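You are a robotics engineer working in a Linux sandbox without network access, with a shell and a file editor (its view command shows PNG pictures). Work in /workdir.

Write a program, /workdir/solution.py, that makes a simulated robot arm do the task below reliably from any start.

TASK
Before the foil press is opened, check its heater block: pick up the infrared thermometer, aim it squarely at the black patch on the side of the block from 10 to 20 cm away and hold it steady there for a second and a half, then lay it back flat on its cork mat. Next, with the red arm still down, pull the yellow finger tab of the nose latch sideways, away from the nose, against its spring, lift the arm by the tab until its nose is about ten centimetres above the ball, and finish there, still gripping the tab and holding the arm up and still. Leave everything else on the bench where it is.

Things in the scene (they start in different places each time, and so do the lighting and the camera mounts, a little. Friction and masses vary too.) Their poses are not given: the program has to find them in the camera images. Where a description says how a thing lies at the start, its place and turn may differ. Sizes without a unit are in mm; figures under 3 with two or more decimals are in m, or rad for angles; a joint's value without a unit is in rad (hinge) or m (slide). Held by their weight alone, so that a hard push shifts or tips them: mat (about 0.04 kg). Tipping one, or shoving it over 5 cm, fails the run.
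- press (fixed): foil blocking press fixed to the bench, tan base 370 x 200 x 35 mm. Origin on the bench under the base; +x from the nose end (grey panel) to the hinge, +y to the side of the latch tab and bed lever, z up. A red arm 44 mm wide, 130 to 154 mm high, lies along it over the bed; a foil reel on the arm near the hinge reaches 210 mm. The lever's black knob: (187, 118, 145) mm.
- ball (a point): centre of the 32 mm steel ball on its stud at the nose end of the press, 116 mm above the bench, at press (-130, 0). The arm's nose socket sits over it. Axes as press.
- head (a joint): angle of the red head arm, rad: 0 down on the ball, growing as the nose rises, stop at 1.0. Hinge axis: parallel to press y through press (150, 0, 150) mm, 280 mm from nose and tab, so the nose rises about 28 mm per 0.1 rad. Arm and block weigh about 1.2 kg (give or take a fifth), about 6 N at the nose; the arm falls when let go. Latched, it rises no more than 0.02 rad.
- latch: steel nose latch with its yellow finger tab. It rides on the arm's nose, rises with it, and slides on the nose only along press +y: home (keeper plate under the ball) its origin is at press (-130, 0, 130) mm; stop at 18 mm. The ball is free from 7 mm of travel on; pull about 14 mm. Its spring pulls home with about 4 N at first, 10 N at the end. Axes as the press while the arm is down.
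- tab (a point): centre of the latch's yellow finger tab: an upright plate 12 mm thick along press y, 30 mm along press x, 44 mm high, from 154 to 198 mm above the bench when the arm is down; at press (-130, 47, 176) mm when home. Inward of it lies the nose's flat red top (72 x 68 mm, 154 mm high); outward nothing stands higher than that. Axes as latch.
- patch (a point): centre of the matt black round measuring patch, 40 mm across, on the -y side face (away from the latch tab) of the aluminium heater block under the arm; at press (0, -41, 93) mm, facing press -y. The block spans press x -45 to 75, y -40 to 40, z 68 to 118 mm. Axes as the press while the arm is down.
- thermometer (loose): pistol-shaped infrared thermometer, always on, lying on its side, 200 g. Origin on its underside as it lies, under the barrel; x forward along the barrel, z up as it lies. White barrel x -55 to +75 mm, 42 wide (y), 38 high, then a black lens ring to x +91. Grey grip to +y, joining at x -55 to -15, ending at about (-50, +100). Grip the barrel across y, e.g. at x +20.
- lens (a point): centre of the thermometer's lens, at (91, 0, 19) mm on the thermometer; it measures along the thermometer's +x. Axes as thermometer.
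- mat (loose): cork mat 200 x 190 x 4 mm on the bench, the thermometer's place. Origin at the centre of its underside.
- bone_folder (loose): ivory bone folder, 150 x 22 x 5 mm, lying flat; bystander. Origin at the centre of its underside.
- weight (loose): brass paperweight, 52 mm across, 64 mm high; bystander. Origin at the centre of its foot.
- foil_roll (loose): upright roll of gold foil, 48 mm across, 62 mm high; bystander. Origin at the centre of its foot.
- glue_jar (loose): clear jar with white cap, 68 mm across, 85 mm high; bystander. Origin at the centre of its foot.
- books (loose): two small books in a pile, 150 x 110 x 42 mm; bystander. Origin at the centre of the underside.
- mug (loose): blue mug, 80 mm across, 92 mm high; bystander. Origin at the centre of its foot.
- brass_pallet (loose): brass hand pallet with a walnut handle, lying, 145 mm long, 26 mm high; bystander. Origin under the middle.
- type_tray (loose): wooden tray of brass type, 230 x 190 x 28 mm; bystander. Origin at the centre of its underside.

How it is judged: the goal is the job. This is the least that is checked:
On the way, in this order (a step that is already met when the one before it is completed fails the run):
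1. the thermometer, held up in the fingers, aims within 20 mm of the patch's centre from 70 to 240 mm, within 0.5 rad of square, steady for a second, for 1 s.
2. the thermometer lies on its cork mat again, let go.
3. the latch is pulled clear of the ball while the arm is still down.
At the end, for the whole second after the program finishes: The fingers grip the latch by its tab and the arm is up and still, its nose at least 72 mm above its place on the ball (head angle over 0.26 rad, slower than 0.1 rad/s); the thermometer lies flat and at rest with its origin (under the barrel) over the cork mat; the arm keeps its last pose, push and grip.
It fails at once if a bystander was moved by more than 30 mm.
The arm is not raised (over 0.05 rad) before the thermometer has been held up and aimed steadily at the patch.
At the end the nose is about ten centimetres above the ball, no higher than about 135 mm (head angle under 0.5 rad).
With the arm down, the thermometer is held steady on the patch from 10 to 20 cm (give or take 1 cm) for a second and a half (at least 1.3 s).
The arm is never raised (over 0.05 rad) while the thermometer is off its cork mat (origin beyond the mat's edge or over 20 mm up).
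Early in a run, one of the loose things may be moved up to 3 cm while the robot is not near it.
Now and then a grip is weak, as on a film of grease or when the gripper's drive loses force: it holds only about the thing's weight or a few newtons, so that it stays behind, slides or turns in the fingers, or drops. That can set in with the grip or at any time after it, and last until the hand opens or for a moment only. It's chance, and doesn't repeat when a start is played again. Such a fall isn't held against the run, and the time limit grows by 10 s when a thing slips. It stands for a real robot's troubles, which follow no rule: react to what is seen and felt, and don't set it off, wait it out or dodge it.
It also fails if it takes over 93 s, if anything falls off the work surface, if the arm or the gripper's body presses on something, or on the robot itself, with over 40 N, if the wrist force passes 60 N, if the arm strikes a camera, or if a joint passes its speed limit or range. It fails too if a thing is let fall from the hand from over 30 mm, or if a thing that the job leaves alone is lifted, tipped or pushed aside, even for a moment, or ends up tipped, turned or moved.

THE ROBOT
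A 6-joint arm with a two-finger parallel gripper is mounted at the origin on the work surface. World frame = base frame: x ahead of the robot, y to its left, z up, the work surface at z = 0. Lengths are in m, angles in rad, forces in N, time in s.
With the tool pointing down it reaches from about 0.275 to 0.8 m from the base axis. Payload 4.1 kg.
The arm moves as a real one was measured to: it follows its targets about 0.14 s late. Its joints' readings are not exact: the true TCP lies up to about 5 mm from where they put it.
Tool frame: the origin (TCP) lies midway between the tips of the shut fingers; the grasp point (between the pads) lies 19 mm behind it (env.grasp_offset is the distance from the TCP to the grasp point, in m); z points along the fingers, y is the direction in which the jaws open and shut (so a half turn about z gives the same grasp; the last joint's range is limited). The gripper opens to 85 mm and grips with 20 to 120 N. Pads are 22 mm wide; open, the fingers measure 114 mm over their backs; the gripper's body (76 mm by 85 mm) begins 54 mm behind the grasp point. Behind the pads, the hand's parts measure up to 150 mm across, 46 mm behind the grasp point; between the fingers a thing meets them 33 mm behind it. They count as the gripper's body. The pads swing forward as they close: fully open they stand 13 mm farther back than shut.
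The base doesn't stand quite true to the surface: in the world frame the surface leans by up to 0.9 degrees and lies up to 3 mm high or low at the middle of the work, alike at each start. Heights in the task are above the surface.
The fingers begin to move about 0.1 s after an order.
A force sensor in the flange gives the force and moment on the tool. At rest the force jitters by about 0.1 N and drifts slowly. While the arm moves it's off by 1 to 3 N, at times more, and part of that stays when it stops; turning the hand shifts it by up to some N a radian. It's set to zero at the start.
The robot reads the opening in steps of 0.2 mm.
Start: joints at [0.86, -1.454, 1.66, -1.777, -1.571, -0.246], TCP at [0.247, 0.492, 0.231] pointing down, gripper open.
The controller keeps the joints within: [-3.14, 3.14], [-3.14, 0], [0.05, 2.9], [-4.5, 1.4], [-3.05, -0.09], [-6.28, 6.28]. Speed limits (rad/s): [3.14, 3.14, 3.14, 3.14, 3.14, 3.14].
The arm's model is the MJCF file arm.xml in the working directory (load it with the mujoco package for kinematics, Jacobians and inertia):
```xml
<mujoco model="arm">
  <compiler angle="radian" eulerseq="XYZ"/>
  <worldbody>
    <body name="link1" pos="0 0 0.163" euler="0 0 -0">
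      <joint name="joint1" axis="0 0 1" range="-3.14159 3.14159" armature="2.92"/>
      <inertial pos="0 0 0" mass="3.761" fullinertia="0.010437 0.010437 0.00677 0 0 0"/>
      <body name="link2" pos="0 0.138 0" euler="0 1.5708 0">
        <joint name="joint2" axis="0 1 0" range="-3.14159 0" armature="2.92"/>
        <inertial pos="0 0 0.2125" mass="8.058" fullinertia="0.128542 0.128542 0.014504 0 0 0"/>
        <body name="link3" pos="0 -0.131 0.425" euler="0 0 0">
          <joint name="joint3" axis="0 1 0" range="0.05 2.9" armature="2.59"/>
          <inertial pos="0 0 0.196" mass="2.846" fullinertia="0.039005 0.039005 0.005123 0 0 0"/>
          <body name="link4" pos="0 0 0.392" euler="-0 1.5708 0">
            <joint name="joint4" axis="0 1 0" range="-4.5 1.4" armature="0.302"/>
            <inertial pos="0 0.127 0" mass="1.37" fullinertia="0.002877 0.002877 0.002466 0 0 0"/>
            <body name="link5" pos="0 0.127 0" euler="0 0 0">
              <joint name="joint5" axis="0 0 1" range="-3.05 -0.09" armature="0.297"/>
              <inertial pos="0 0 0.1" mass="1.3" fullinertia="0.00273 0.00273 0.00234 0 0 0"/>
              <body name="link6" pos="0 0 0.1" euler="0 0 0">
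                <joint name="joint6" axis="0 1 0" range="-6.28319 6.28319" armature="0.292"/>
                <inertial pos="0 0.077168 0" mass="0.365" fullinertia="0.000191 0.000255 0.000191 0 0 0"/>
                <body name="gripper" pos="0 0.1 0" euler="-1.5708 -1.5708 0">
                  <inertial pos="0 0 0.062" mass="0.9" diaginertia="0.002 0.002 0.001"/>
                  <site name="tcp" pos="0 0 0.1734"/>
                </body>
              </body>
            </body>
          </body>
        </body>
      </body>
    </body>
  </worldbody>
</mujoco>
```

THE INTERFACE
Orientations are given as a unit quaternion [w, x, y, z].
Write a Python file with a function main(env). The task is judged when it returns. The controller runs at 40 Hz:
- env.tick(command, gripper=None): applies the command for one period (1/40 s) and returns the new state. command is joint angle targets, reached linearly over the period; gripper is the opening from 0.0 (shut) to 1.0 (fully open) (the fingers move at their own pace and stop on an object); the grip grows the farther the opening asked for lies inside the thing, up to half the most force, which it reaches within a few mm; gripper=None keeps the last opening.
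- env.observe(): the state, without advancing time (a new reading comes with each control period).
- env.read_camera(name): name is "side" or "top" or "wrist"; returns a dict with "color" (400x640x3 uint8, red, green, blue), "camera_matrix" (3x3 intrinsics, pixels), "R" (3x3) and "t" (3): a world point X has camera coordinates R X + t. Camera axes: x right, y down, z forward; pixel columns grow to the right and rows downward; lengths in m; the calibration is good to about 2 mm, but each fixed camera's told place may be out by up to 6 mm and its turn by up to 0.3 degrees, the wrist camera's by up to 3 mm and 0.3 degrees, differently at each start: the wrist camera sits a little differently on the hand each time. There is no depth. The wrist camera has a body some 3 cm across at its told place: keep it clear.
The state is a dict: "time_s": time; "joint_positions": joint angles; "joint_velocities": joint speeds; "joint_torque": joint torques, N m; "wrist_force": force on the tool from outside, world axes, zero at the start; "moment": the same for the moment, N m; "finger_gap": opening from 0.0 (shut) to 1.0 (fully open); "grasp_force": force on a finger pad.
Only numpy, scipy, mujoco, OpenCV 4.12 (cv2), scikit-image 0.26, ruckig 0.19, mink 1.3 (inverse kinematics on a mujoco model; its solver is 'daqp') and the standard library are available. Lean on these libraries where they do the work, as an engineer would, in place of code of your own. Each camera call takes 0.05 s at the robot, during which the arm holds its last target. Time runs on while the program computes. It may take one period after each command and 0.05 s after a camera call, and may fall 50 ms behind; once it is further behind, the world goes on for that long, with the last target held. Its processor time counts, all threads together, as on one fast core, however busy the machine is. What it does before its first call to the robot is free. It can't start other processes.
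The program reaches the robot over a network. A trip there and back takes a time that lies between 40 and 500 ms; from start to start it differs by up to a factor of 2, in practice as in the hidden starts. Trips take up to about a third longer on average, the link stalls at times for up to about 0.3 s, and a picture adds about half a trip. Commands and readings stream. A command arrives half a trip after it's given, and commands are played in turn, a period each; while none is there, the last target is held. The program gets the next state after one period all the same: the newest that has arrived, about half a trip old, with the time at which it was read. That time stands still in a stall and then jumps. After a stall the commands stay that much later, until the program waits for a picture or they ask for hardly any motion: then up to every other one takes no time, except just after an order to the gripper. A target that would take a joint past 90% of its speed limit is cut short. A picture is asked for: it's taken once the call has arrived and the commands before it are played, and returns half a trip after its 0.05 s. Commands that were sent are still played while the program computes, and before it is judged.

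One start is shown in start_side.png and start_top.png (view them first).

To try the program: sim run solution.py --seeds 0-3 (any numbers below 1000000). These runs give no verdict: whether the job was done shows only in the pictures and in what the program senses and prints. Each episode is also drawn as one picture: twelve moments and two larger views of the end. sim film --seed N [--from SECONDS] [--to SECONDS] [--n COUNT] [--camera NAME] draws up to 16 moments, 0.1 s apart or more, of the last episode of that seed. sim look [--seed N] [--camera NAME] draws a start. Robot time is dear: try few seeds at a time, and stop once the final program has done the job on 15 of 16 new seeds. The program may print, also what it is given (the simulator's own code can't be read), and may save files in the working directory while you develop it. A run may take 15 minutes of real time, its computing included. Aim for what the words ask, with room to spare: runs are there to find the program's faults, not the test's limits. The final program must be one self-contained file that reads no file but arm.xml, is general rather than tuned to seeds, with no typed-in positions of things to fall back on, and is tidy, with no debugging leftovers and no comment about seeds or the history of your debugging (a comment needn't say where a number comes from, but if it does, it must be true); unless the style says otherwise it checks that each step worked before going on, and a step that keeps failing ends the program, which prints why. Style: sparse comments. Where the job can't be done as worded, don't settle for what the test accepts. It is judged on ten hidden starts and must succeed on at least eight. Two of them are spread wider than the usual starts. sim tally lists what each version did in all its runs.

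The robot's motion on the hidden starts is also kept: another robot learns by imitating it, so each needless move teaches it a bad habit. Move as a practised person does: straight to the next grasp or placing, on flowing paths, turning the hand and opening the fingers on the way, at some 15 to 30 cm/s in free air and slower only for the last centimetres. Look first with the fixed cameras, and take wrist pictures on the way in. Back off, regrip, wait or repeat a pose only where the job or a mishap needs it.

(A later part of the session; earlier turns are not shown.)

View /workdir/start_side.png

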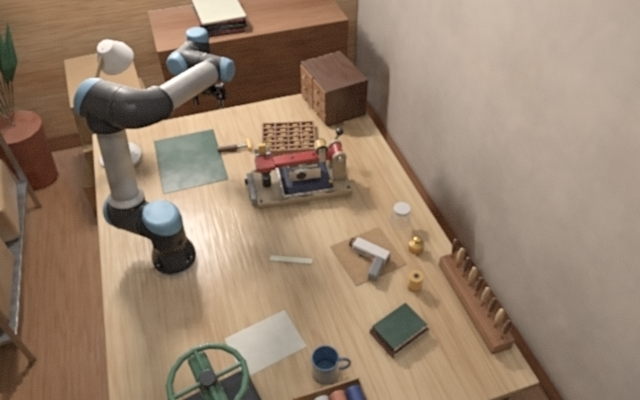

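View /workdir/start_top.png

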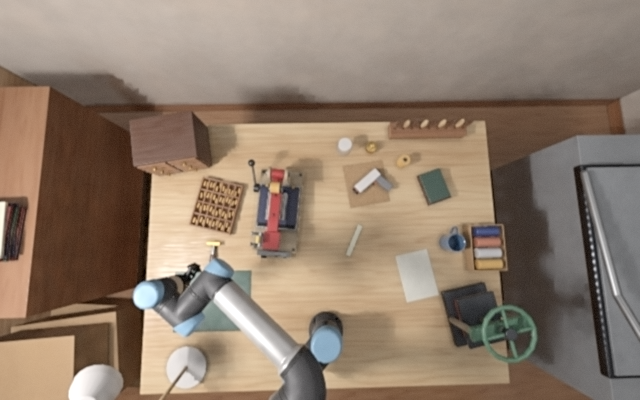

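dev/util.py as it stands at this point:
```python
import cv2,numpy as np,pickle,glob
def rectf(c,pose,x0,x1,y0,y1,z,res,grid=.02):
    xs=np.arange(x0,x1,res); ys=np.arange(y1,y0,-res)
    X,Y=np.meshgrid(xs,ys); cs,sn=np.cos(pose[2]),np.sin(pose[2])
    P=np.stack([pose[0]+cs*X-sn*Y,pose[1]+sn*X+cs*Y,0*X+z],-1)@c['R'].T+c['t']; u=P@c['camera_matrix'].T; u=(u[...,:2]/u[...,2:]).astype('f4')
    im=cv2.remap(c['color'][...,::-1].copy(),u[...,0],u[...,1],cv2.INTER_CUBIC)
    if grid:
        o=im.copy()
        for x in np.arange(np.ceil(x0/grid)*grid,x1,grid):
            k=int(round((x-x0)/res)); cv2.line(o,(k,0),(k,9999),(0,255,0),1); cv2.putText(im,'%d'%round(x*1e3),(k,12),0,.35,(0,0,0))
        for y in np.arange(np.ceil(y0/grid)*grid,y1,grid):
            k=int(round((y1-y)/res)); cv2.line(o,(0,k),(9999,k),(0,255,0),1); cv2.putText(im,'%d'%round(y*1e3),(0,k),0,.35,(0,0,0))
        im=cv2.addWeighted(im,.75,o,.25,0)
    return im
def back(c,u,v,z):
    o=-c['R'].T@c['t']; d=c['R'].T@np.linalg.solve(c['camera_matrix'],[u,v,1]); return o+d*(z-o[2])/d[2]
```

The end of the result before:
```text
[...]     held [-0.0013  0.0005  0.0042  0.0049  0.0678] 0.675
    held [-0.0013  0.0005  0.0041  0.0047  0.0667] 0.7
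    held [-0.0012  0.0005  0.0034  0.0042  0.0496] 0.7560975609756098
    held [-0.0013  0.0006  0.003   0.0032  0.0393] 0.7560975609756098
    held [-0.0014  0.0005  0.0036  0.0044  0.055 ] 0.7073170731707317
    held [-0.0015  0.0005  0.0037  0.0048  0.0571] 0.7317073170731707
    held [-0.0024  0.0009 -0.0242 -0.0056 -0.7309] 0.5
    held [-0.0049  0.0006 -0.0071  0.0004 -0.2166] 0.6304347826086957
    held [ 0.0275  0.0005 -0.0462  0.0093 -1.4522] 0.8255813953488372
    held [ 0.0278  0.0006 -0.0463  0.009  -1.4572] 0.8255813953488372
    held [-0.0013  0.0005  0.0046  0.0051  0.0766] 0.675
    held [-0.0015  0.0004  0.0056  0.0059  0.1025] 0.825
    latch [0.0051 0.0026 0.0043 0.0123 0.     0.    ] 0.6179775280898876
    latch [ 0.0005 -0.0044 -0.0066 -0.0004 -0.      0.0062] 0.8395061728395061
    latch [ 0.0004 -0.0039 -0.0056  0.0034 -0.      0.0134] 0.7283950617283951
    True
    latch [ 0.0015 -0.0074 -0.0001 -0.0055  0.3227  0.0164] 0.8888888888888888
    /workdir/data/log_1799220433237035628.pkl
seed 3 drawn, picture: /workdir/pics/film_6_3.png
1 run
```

View /workdir/pics/film_6_3.png

```bash
cd /workdir; cat > dev/show.py <<'E'
import sys; from util import *
import mujoco
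f=sys.argv[1] if len(sys.argv)>1 else sorted(glob.glob('data/log*'))[-1]
L=pickle.load(open(f,'rb'))
ims=[]
for n,t,k,c in L['shots']:
    im=c['color'][...,::-1].copy(); cv2.putText(im,'%s %.1f'%(n,t),(5,20),0,.6,(255,0,0),2); ims.append(im)
ims=ims[3:]
while len(ims)%3: ims.append(0*ims[0])
cv2.imwrite('dev/a.png',np.vstack([np.hstack(ims[i:i+3]) for i in range(0,len(ims),3)]))
m=mujoco.MjModel.from_xml_path('arm.xml'); d=mujoco.MjData(m)
def fk(q): d.qpos[:]=q; mujoco.mj_kinematics(m,d); return d.site_xpos[0].copy()*1e3
np.set_printoptions(precision=1,suppress=True,linewidth=170,floatmode='fixed')
step=int(sys.argv[2]) if len(sys.argv)>2 else 6
for i,(q,g,s) in enumerate(L['ticks']):
    if i%step==0: print(i,'%.2f'%s['time_s'],fk(q),fk(s['joint_positions'])-fk(q),'g %.0f gap %.1f gf %.1f'%(g*85,s['finger_gap']*85,s['grasp_force']),s['wrist_force'],s['moment']*100)
E
python dev/show.py
```

View /workdir/dev/a.png

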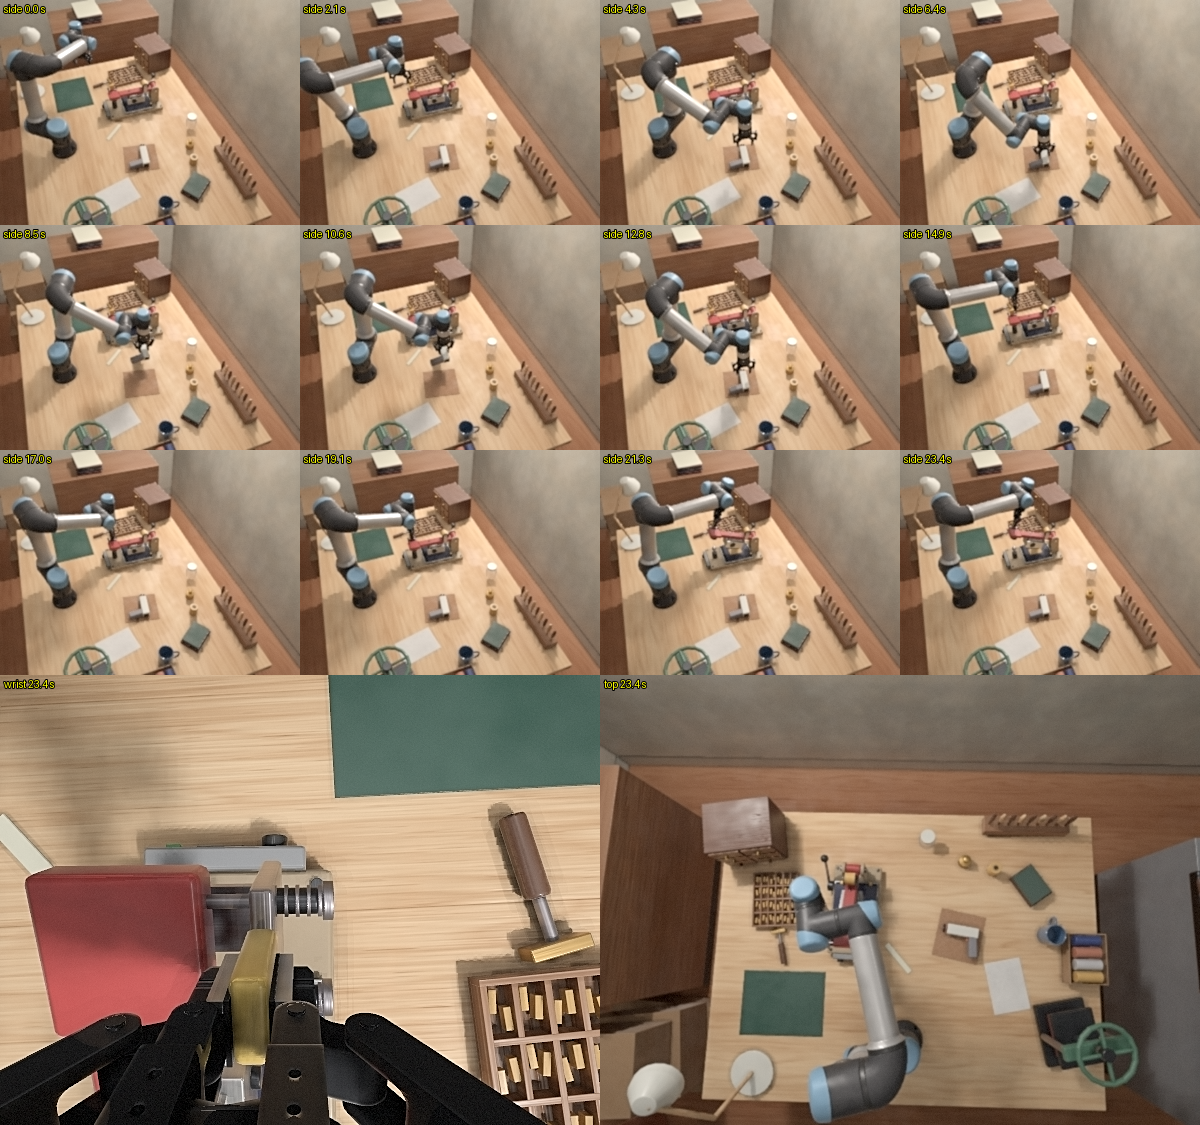

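```text
0 0.62 [246.5 491.6 231.3] [ 0.0 -0.0 -0.0] g 70 gap 84.9 gf 0.0 [-0.1  0.1 -0.1] [ 0.3 -0.2 -0.7]
6 0.78 [247.5 487.9 232.1] [-1.0  3.8 -0.8] g 70 gap 84.9 gf 0.0 [-0.2  0.0 -0.1] [0.4 0.2 0.2]
12 0.93 [252.3 469.2 235.9] [-5.4 20.8 -4.3] g 70 gap 70.3 gf 0.0 [-0.2  0.4 -1.0] [ 5.9  2.8 -0.4]
18 1.07 [261.3 434.4 242.0] [-11.8  45.7  -8.4] g 70 gap 70.1 gf 0.0 [-0.7  1.2 -1.1] [13.5  4.5  0.5]
24 1.23 [271.6 394.3 247.8] [-14.9  58.5  -9.0] g 70 gap 70.1 gf 0.0 [-0.6  1.3 -0.0] [8.8 2.3 0.3]
30 1.37 [282.1 354.0 252.5] [-16.6  66.0  -8.2] g 70 gap 70.1 gf 0.0 [-0.6 -0.1  0.8] [1.6 0.2 0.1]
36 1.52 [292.5 313.6 256.1] [-16.0  64.4  -6.1] g 70 gap 70.1 gf 0.0 [-0.7 -0.9 -0.7] [ 0.2  0.4 -0.2]
42 1.68 [302.9 273.1 258.7] [-15.4  62.3  -4.3] g 70 gap 70.1 gf 0.0 [0.8 0.2 0.0] [-1.1  0.8  1.2]
48 1.82 [313.4 232.6 260.3] [-16.0  64.6  -3.0] g 70 gap 70.1 gf 0.0 [-0.4  0.1 -0.1] [-0.0  0.6 -0.1]
54 1.98 [323.9 192.0 260.9] [-16.0  64.7  -1.4] g 70 gap 70.1 gf 0.0 [ 0.0 -0.6 -0.1] [-0.8  0.8 -0.1]
60 2.12 [334.3 151.5 260.6] [-16.0  64.7   0.1] g 70 gap 70.1 gf 0.0 [-0.5  0.0 -0.1] [-2.1  0.3  0.4]
66 2.26 [344.8 111.0 259.1] [-17.2  69.3   1.8] g 70 gap 70.1 gf 0.0 [ 0.8  0.2 -0.9] [-1.2  0.0  0.0]
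72 2.42 [355.2  70.6 256.6] [-16.0  64.8   3.5] g 70 gap 70.1 gf 0.0 [-0.1 -0.6  0.1] [-1.1 -0.0  0.6]
78 2.58 [365.6  30.2 252.7] [-16.0  64.7   5.4] g 70 gap 70.1 gf 0.0 [-0.5  0.2 -1.1] [-0.8 -0.2  0.8]
84 2.73 [376.0 -10.0 247.5] [-16.0  64.6   7.6] g 70 gap 70.1 gf 0.0 [ 0.4  0.1 -0.5] [-1.7 -0.5 -0.0]
90 2.88 [386.3 -50.0 240.6] [-15.9  64.3  10.1] g 70 gap 70.1 gf 0.0 [-0.4 -0.8 -0.8] [-1.4  0.1  0.4]
96 3.01 [396.6 -89.6 231.7] [-16.9  68.3  13.8] g 70 gap 70.1 gf 0.0 [-0.7 -0.1 -0.6] [-1.3 -0.5  0.4]
102 3.17 [ 406.7 -128.7  220.4] [-16.2  65.3  17.2] g 70 gap 70.1 gf 0.0 [-0.4  0.4 -0.5] [-1.9 -0.1 -0.4]
108 3.33 [ 416.5 -166.9  206.2] [-14.8  59.6  20.6] g 70 gap 70.1 gf 0.0 [ 0.3 -0.7 -0.4] [-1.3 -0.4  0.2]
114 3.48 [ 425.9 -203.4  187.9] [-14.8  59.6  27.0] g 70 gap 70.1 gf 0.0 [-0.2  0.6  0.3] [-2.6 -0.3 -0.9]
120 3.63 [ 434.0 -234.8  166.1] [-12.7  51.3  32.0] g 70 gap 70.1 gf 0.0 [ 0.0 -0.3 -0.7] [-4.0  0.1  0.3]
126 3.78 [ 438.6 -252.3  149.5] [-8.4 34.3 28.6] g 70 gap 70.1 gf 0.0 [ 0.3 -0.8  0.4] [-8.7 -2.2  0.4]
132 3.93 [ 439.8 -256.9  144.2] [-3.5 14.1 14.1] g 70 gap 70.1 gf 0.0 [ 0.2 -0.6 -0.4] [-13.2  -3.0  -0.3]
138 4.06 [ 439.8 -257.0  144.0] [-1.1  4.1  4.1] g 70 gap 70.1 gf 0.0 [-0.3 -1.0 -0.3] [-9.1 -2.0  1.0]
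144 4.67 [ 439.8 -256.9  143.7] [-0.0 -0.2  0.3] g 70 gap 70.1 gf 0.0 [-0.8  0.1 -0.2] [-1.1  1.4  0.3]
150 4.83 [ 440.1 -252.7  136.7] [-0.3 -4.2  7.2] g 70 gap 70.1 gf 0.0 [-0.9  0.3  0.2] [-2.5  1.0  0.9]
156 4.97 [ 441.0 -241.8  113.3] [ -1.0 -13.3  27.4] g 70 gap 70.1 gf 0.0 [-1.1 -0.1  0.1] [-6.8  2.4  1.5]
162 5.12 [ 441.8 -232.6   74.8] [ -1.0 -15.8  52.6] g 70 gap 70.1 gf 0.0 [ 0.2 -0.8  0.6] [-4.8  0.9  0.0]
168 5.28 [ 442.0 -230.1   36.7] [-0.1 -7.1 56.4] g 70 gap 70.1 gf 0.0 [ 0.2 -0.2 -0.6] [ 2.3 -1.1 -0.1]
174 5.41 [ 442.0 -229.9   18.1] [ 0.3 -2.3 42.3] g 70 gap 70.1 gf 0.0 [-0.2 -0.0 -0.5] [ 1.4 -0.4  0.3]
180 5.58 [ 442.0 -229.9   11.9] [-0.1 -0.2 15.2] g 70 gap 70.1 gf 0.0 [-0.1  0.0 -1.4] [-1.0 -0.1  0.3]
186 5.73 [ 442.0 -229.9   10.7] [-0.1  0.0  4.4] g 70 gap 70.1 gf 0.0 [-0.3 -0.2  0.1] [-1.8 -0.7  0.1]
192 5.88 [ 442.0 -229.9   10.7] [-0.1  0.0  0.8] g 0 gap 70.1 gf 0.0 [-0.3  0.2 -0.9] [-2.4  0.5  0.3]
198 6.03 [ 442.0 -229.9   10.7] [-0.0  0.0  0.1] g 0 gap 63.0 gf 0.0 [-0.4  0.0 -0.6] [-1.9 -0.2  0.2]
204 6.17 [ 442.0 -229.9   10.7] [ 0.1 -0.1  0.1] g 0 gap 41.2 gf 51.6 [-9.4  7.2 40.1] [182.9 267.9  35.5]
210 6.52 [ 442.0 -229.9   10.8] [ 0.2 -0.2  0.2] g 0 gap 41.0 gf 61.3 [ 0.4 -0.3  4.3] [-0.8  4.4  3.8]
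216 6.67 [ 442.0 -229.8   13.4] [ 0.2 -0.3 -2.3] g 0 gap 41.0 gf 61.2 [ 1.2 -0.7  2.6] [-15.9 -15.3   4.3]
222 6.82 [ 442.6 -228.1   24.4] [ -0.8  -1.6 -12.5] g 0 gap 41.0 gf 60.7 [-0.6 -0.2 -3.2] [ 0.2 -1.9  0.3]
228 6.96 [ 448.0 -212.7   50.0] [ -5.9 -16.3 -32.1] g 0 gap 41.0 gf 60.7 [-0.7 -0.0 -4.2] [-5.5 -0.4  0.7]
234 7.10 [ 459.5 -179.2   71.9] [-15.2 -43.3 -37.3] g 0 gap 41.0 gf 60.7 [-0.5 -1.6 -4.4] [-23.2   6.1   0.4]
240 7.25 [ 472.5 -141.5   84.0] [-19.4 -57.2 -24.9] g 0 gap 41.0 gf 60.6 [-0.7 -0.9 -2.3] [-11.0   1.1   0.9]
246 7.42 [ 485.9 -102.8   89.5] [-19.2 -57.1 -11.6] g 0 gap 41.0 gf 60.6 [-0.6 -0.1 -3.0] [ 1.5 -3.3 -0.0]
252 7.54 [496.6 -71.8  88.4] [-22.5 -65.8  -4.2] g 0 gap 41.0 gf 60.6 [-0.5 -1.5 -3.2] [-18.8   5.7   0.4]
258 7.71 [501.0 -59.0  82.8] [-14.7 -43.4   5.9] g 0 gap 41.0 gf 60.6 [-0.6 -0.2 -2.7] [ 4.2 -4.8  0.5]
264 7.87 [501.2 -58.5  81.0] [ -4.7 -14.0   6.4] g 0 gap 41.0 gf 60.6 [-0.2  0.3 -2.2] [18.8 -9.6 -0.7]
270 8.01 [501.2 -58.5  81.0] [-1.0 -2.4  2.0] g 0 gap 41.0 gf 60.6 [-0.5  0.3 -3.1] [11.8 -5.7  0.3]
276 8.17 [501.2 -58.5  81.0] [-0.3 -0.1  0.0] g 0 gap 41.0 gf 60.6 [-0.7 -0.4 -3.3] [ 1.8 -2.8  0.2]
282 8.75 [501.2 -58.5  81.0] [-0.1  0.1 -0.2] g 0 gap 41.0 gf 60.6 [-0.5 -0.6 -3.2] [ 0.5 -2.2  0.5]
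288 8.90 [501.2 -58.5  81.0] [-0.1  0.1 -0.2] g 0 gap 41.0 gf 60.6 [-0.7 -0.5 -3.2] [ 0.5 -2.5  0.6]
294 9.05 [501.2 -58.5  81.0] [-0.1  0.1 -0.2] g 0 gap 41.0 gf 60.6 [-0.8 -0.3 -3.3] [ 0.6 -3.1  0.3]
300 9.19 [501.2 -58.5  81.0] [-0.1  0.1 -0.2] g 0 gap 41.0 gf 60.6 [-0.7 -0.6 -3.1] [ 0.1 -2.7  0.5]
306 9.33 [501.2 -58.5  81.0] [-0.1  0.1 -0.2] g 0 gap 41.0 gf 60.6 [-0.6 -0.5 -3.0] [-0.4 -2.7  0.5]
312 9.49 [501.2 -58.5  81.0] [-0.1  0.1 -0.2] g 0 gap 41.0 gf 60.6 [-0.7 -0.5 -3.3] [ 0.7 -3.0 -0.1]
318 9.63 [501.2 -58.5  81.0] [-0.1  0.1 -0.2] g 0 gap 41.0 gf 60.6 [-0.8 -0.5 -3.1] [ 0.7 -2.3  0.4]
324 9.79 [501.2 -58.5  81.0] [-0.1  0.1 -0.2] g 0 gap 41.0 gf 60.6 [-0.7 -0.4 -3.1] [-0.2 -2.2  0.1]
330 10.19 [500.9 -59.3  83.3] [ 0.2  0.9 -2.5] g 0 gap 41.0 gf 60.6 [-0.7 -0.4 -3.1] [ 0.3 -3.0  0.5]
336 10.34 [495.9 -73.7  88.7] [ 5.0 15.0 -7.0] g 0 gap 41.0 gf 60.6 [-1.0 -0.1 -3.6] [ 6.5 -2.8  0.3]
342 10.50 [ 484.8 -105.9   89.2] [13.5 39.5 -3.0] g 0 gap 41.0 gf 60.6 [-0.7  1.4 -2.1] [19.8 -9.0  0.2]
348 10.64 [ 471.4 -144.7   83.2] [19.4 56.0  5.7] g 0 gap 41.0 gf 60.6 [-0.5  1.2 -3.2] [14.7 -8.3  0.4]
354 10.80 [ 458.5 -182.2   70.5] [19.9 56.6 15.7] g 0 gap 41.0 gf 60.7 [-0.9  0.6 -2.6] [ 2.3 -3.3  0.3]
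360 10.93 [ 447.3 -214.6   48.1] [19.9 56.4 30.5] g 0 gap 41.0 gf 60.7 [-0.2 -0.1 -1.8] [ 1.2 -2.6  0.7]
366 11.08 [ 442.9 -227.3   27.2] [12.1 33.3 35.4] g 0 gap 41.0 gf 60.7 [-0.4  0.3 -3.0] [-9.4 -0.0 -0.2]
372 11.24 [ 442.1 -229.7   16.0] [ 3.6 10.4 23.3] g 0 gap 41.0 gf 60.7 [-1.6 -0.7 -4.5] [-22.4   4.4   0.8]
378 11.39 [ 442.0 -229.9   11.8] [ 0.9  2.8 13.4] g 0 gap 41.0 gf 60.7 [-0.7 -0.7 -3.1] [-5.9 -0.8  0.7]
384 11.55 [ 442.0 -229.9   10.8] [-0.0  0.6  4.7] g 0 gap 41.0 gf 60.7 [-0.4 -0.3 -2.9] [-0.7 -2.3  0.1]
390 11.70 [ 442.0 -229.9   10.7] [-0.2  0.2  1.0] g 0 gap 41.0 gf 60.7 [-0.6 -0.2 -3.0] [-0.4 -2.7  0.6]
396 11.84 [ 442.0 -229.9   10.7] [ 0.0 -0.0  0.3] g 62 gap 41.0 gf 61.7 [-2.3  1.8  6.0] [48.5 63.6 -5.0]
402 12.00 [ 442.0 -229.9   10.7] [ 0.0 -0.0  0.1] g 62 gap 48.1 gf 0.0 [-0.3 -0.0 -0.4] [-1.7  1.3  0.5]
408 12.14 [ 442.0 -229.9   11.0] [ 0.0 -0.0 -0.3] g 62 gap 62.0 gf 0.0 [-0.5 -0.1 -0.5] [-1.9  0.3  0.5]
414 12.29 [ 442.0 -229.9   19.2] [-0.0 -0.0 -8.4] g 62 gap 62.0 gf 0.0 [-0.4 -0.0 -0.7] [-2.3  0.0 -0.6]
420 12.45 [ 442.0 -229.2   45.1] [ -0.1  -0.6 -30.8] g 62 gap 62.0 gf 0.0 [-0.2 -0.1 -1.7] [-1.6  0.5  0.8]
426 12.59 [ 441.6 -224.4   84.3] [  0.3  -5.2 -54.9] g 62 gap 62.0 gf 0.0 [-0.7  0.2 -2.6] [-4.4  0.4 -0.0]
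432 12.74 [ 440.5 -211.7  123.5] [  1.4 -15.9 -62.3] g 62 gap 62.0 gf 0.0 [-0.1  0.2 -1.7] [-6.8 -0.3  0.3]
438 12.90 [ 438.8 -190.5  157.3] [  2.8 -28.5 -54.9] g 62 gap 62.0 gf 0.0 [ 0.6 -0.2 -1.0] [-9.0 -0.0 -0.0]
444 13.03 [ 436.5 -162.8  183.9] [  3.9 -41.7 -48.7] g 62 gap 62.0 gf 0.0 [-0.1 -0.7 -0.3] [-7.8  0.6  0.8]
450 13.18 [ 433.9 -131.2  203.9] [  4.7 -50.4 -38.0] g 62 gap 62.0 gf 0.0 [-0.6 -0.6 -0.9] [-7.5 -0.2  0.2]
456 13.34 [431.1 -97.6 218.6] [  5.0 -54.2 -27.7] g 62 gap 62.0 gf 0.0 [-1.1 -1.0  1.0] [-5.6  0.4  0.2]
462 13.47 [428.2 -62.9 229.6] [  5.5 -60.3 -22.3] g 62 gap 62.0 gf 0.0 [ 0.2 -0.6 -0.2] [-4.1  0.5  0.1]
468 13.63 [425.3 -27.6 238.0] [  5.4 -59.8 -16.2] g 62 gap 62.0 gf 0.0 [-0.9 -0.6 -0.7] [-2.4  0.6  0.5]
474 13.79 [422.4   7.9 244.5] [  5.3 -58.5 -12.1] g 62 gap 62.0 gf 0.0 [-1.2 -1.3  0.9] [-2.7  1.0  0.9]
480 13.93 [419.4  43.6 249.6] [  5.5 -60.8  -9.8] g 62 gap 62.0 gf 0.0 [-1.8 -0.1 -0.6] [-1.7  1.1  1.1]
486 14.10 [416.5  79.4 253.4] [  5.2 -57.1  -6.8] g 62 gap 62.0 gf 0.0 [-2.2  0.2 -0.3] [-2.2  1.4  0.2]
492 14.24 [413.5 115.3 255.9] [  5.3 -59.3  -4.9] g 62 gap 62.0 gf 0.0 [-1.9 -0.8 -1.5] [-2.2  1.9  1.5]
498 14.39 [410.5 151.2 257.0] [  5.4 -59.4  -2.8] g 62 gap 62.0 gf 0.0 [-1.6 -0.7  0.0] [-2.1  0.5  1.5]
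504 14.54 [407.6 187.2 256.6] [  5.4 -59.5  -0.3] g 62 gap 62.0 gf 0.0 [-1.9 -0.5 -0.7] [-2.4  1.8  0.5]
510 14.68 [404.6 222.7 253.8] [  5.5 -61.1   3.1] g 62 gap 62.0 gf 0.0 [-2.1 -1.1 -0.5] [-1.6  0.9  1.5]
516 14.85 [402.3 250.5 247.8] [  4.5 -49.2   7.8] g 62 gap 62.0 gf 0.0 [-2.5 -1.8  0.5] [-0.2  1.6  1.7]
522 14.93 [401.4 261.3 239.9] [  3.8 -40.9  13.8] g 62 gap 62.0 gf 0.0 [-2.6 -0.7  0.0] [3.7 2.2 1.1]
528 14.93 [401.4 261.7 238.0] [  3.8 -41.2  15.7] g 62 gap 62.0 gf 0.0 [-2.6 -0.7  0.0] [3.7 2.2 1.1]
534 15.30 [401.4 261.7 238.0] [ 0.3 -3.2  5.3] g 45 gap 62.0 gf 0.0 [-1.9 -1.2 -0.1] [-2.3  1.5  0.6]
540 15.95 [399.9 262.6 236.2] [ 1.5 -0.9  1.8] g 45 gap 45.1 gf 0.0 [-1.4 -0.8 -0.3] [-2.1  0.3  0.7]
546 16.09 [393.7 266.3 221.6] [ 7.4 -4.3 16.0] g 45 gap 45.1 gf 0.0 [-1.7 -1.1 -0.6] [-3.9 -2.3  1.1]
552 16.26 [391.3 267.7 193.2] [ 5.4 -3.0 36.0] g 45 gap 45.1 gf 0.0 [-1.7 -0.4  1.5] [-0.2  2.6  0.0]
558 16.40 [391.1 267.8 175.6] [ 1.7 -0.7 32.0] g 45 gap 45.1 gf 0.0 [-2.8 -1.1 -0.2] [-0.3  4.2  1.0]
564 16.56 [391.1 267.8 168.8] [ 0.2 -0.1 15.2] g 45 gap 45.1 gf 0.0 [-1.7 -0.9 -1.1] [-0.6  1.5  1.3]
570 16.70 [391.1 267.8 167.4] [-0.0 -0.0  5.3] g 45 gap 45.1 gf 0.0 [-1.7 -1.2 -0.3] [-2.3  2.2  1.1]
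576 16.85 [391.1 267.8 167.3] [-0.0 -0.0  1.0] g 0 gap 45.1 gf 0.0 [-1.9 -0.6 -1.1] [-1.1  1.5  0.9]
582 17.00 [391.1 267.8 167.3] [-0.0 -0.0  0.1] g 0 gap 42.6 gf 0.0 [-2.0 -0.3 -0.2] [-1.3  1.1  0.3]
588 17.15 [391.1 267.8 167.3] [-0.0 -0.0  0.0] g 0 gap 20.6 gf 0.0 [-1.8 -0.5 -0.1] [-0.4  2.1  1.1]
594 17.30 [391.1 267.8 167.3] [ 0.1 -0.2  0.1] g 0 gap 11.2 gf 62.5 [-2.3 -5.0  1.7] [-79.5  16.2  40.1]
600 17.45 [391.1 267.8 167.3] [ 0.1 -0.3  0.1] g 0 gap 11.2 gf 62.5 [-2.2 -5.0  1.5] [-78.5  15.4  40.2]
606 17.79 [391.1 267.9 167.3] [ 0.1 -0.3  0.1] g 0 gap 11.2 gf 62.5 [-2.4 -4.7  1.6] [-78.3  16.0  39.8]
612 17.94 [391.2 269.0 167.3] [ 0.0 -1.5  0.0] g 0 gap 11.2 gf 62.5 [-2.3 -5.3  1.7] [-88.4  17.1  40.3]
618 18.07 [391.3 271.6 167.3] [-0.1 -3.6  0.0] g 0 gap 11.2 gf 62.5 [-2.4 -5.8  1.6] [-94.5  18.3  41.6]
624 18.24 [391.4 274.3 167.3] [-0.1 -4.2  0.0] g 0 gap 11.2 gf 62.5 [-2.0 -7.2  1.7] [-113.3   21.0   42.3]
630 18.39 [391.4 275.5 167.3] [-0.0 -2.9  0.0] g 0 gap 11.2 gf 62.5 [-2.6 -8.3  2.0] [-134.6   26.0   41.7]
636 18.52 [391.4 275.6 167.3] [ 0.0 -1.4  0.0] g 0 gap 11.2 gf 62.5 [-2.4 -9.0  2.0] [-147.6   28.3   42.0]
642 18.68 [391.4 275.6 167.3] [ 0.1 -0.6  0.1] g 0 gap 11.2 gf 62.5 [-2.6 -8.4  1.8] [-154.6   29.1   42.0]
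648 18.99 [391.4 275.6 167.7] [ 0.1 -0.5 -0.3] g 0 gap 11.2 gf 62.5 [-2.5 -8.5  1.9] [-155.3   29.5   42.4]
654 19.16 [391.6 275.6 170.7] [-0.1 -0.5 -3.2] g 0 gap 11.2 gf 61.9 [-1.6 -8.5 -2.8] [-145.2   -7.7   43.3]
660 19.31 [392.1 275.6 177.7] [-0.6 -0.6 -9.0] g 0 gap 11.2 gf 61.3 [ 0.5 -8.3 -7.2] [-125.0  -83.3   46.1]
666 19.46 [393.0 275.5 186.9] [ -1.3  -0.6 -13.4] g 0 gap 11.2 gf 61.3 [ 0.1 -8.5 -7.6] [-135.6  -85.7   49.0]
672 19.60 [394.3 275.5 196.2] [ -1.8  -0.5 -15.1] g 0 gap 11.2 gf 61.4 [-0.8 -8.7 -7.3] [-135.1  -76.1   54.0]
678 19.76 [395.8 275.4 205.5] [ -2.2  -0.5 -14.8] g 0 gap 11.2 gf 61.5 [ 0.2 -8.9 -7.4] [-134.2  -85.9   59.7]
684 19.91 [397.7 275.4 214.7] [ -2.6  -0.5 -14.7] g 0 gap 11.2 gf 61.5 [-0.7 -8.1 -7.5] [-130.9 -101.1   65.2]
690 20.04 [399.8 275.3 223.8] [ -3.3  -0.5 -15.6] g 0 gap 11.2 gf 61.6 [-0.5 -8.7 -8.1] [-129.9 -116.9   71.0]
696 20.21 [402.3 275.2 232.8] [ -3.5  -0.5 -14.5] g 0 gap 11.2 gf 61.7 [-0.3 -8.6 -8.1] [-127.6 -136.4   77.8]
702 20.35 [405.1 275.1 241.8] [ -4.1  -0.5 -14.9] g 0 gap 11.2 gf 61.7 [ 0.1 -8.0 -8.9] [-124.8 -154.1   82.9]
708 20.51 [408.2 275.0 250.7] [ -4.4  -0.5 -14.2] g 0 gap 11.2 gf 61.8 [ 0.4 -8.7 -7.9] [-122.9 -173.2   89.2]
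714 20.66 [411.2 274.9 258.6] [ -4.4  -0.5 -13.3] g 0 gap 11.2 gf 61.9 [ 1.0 -9.0 -9.1] [-120.4 -191.3   93.9]
720 20.80 [413.1 274.8 263.2] [-3.4 -0.5 -9.8] g 0 gap 11.2 gf 62.0 [ 1.3 -8.8 -9.7] [-117.8 -202.6   99.8]
726 20.96 [413.6 274.8 264.3] [-1.1 -0.6 -4.2] g 0 gap 11.2 gf 62.1 [ 1.3 -8.4 -9.1] [-116.2 -209.5  103.5]
732 21.09 [413.6 274.8 264.4] [-0.0 -0.6 -1.5] g 0 gap 11.2 gf 62.2 [ 0.7 -9.2 -9.6] [-115.3 -212.0  104.8]
738 21.25 [413.6 274.8 264.4] [ 0.3 -0.7 -0.7] g 0 gap 11.2 gf 62.1 [ 1.3 -9.1 -9.5] [-114.3 -228.8  106.5]
744 21.59 [413.6 274.8 264.4] [ 0.4 -0.7 -0.6] g 0 gap 11.2 gf 62.1 [ 1.8 -8.8 -9.8] [-111.5 -244.3  105.4]
750 21.73 [413.6 274.8 264.4] [ 0.4 -0.7 -0.6] g 0 gap 11.2 gf 62.1 [ 2.1 -8.9 -9.7] [-110.7 -245.0  104.6]
756 21.88 [413.6 274.8 264.4] [ 0.4 -0.6 -0.6] g 0 gap 11.2 gf 62.1 [ 2.2 -8.8 -9.6] [-110.8 -244.5  105.4]
```

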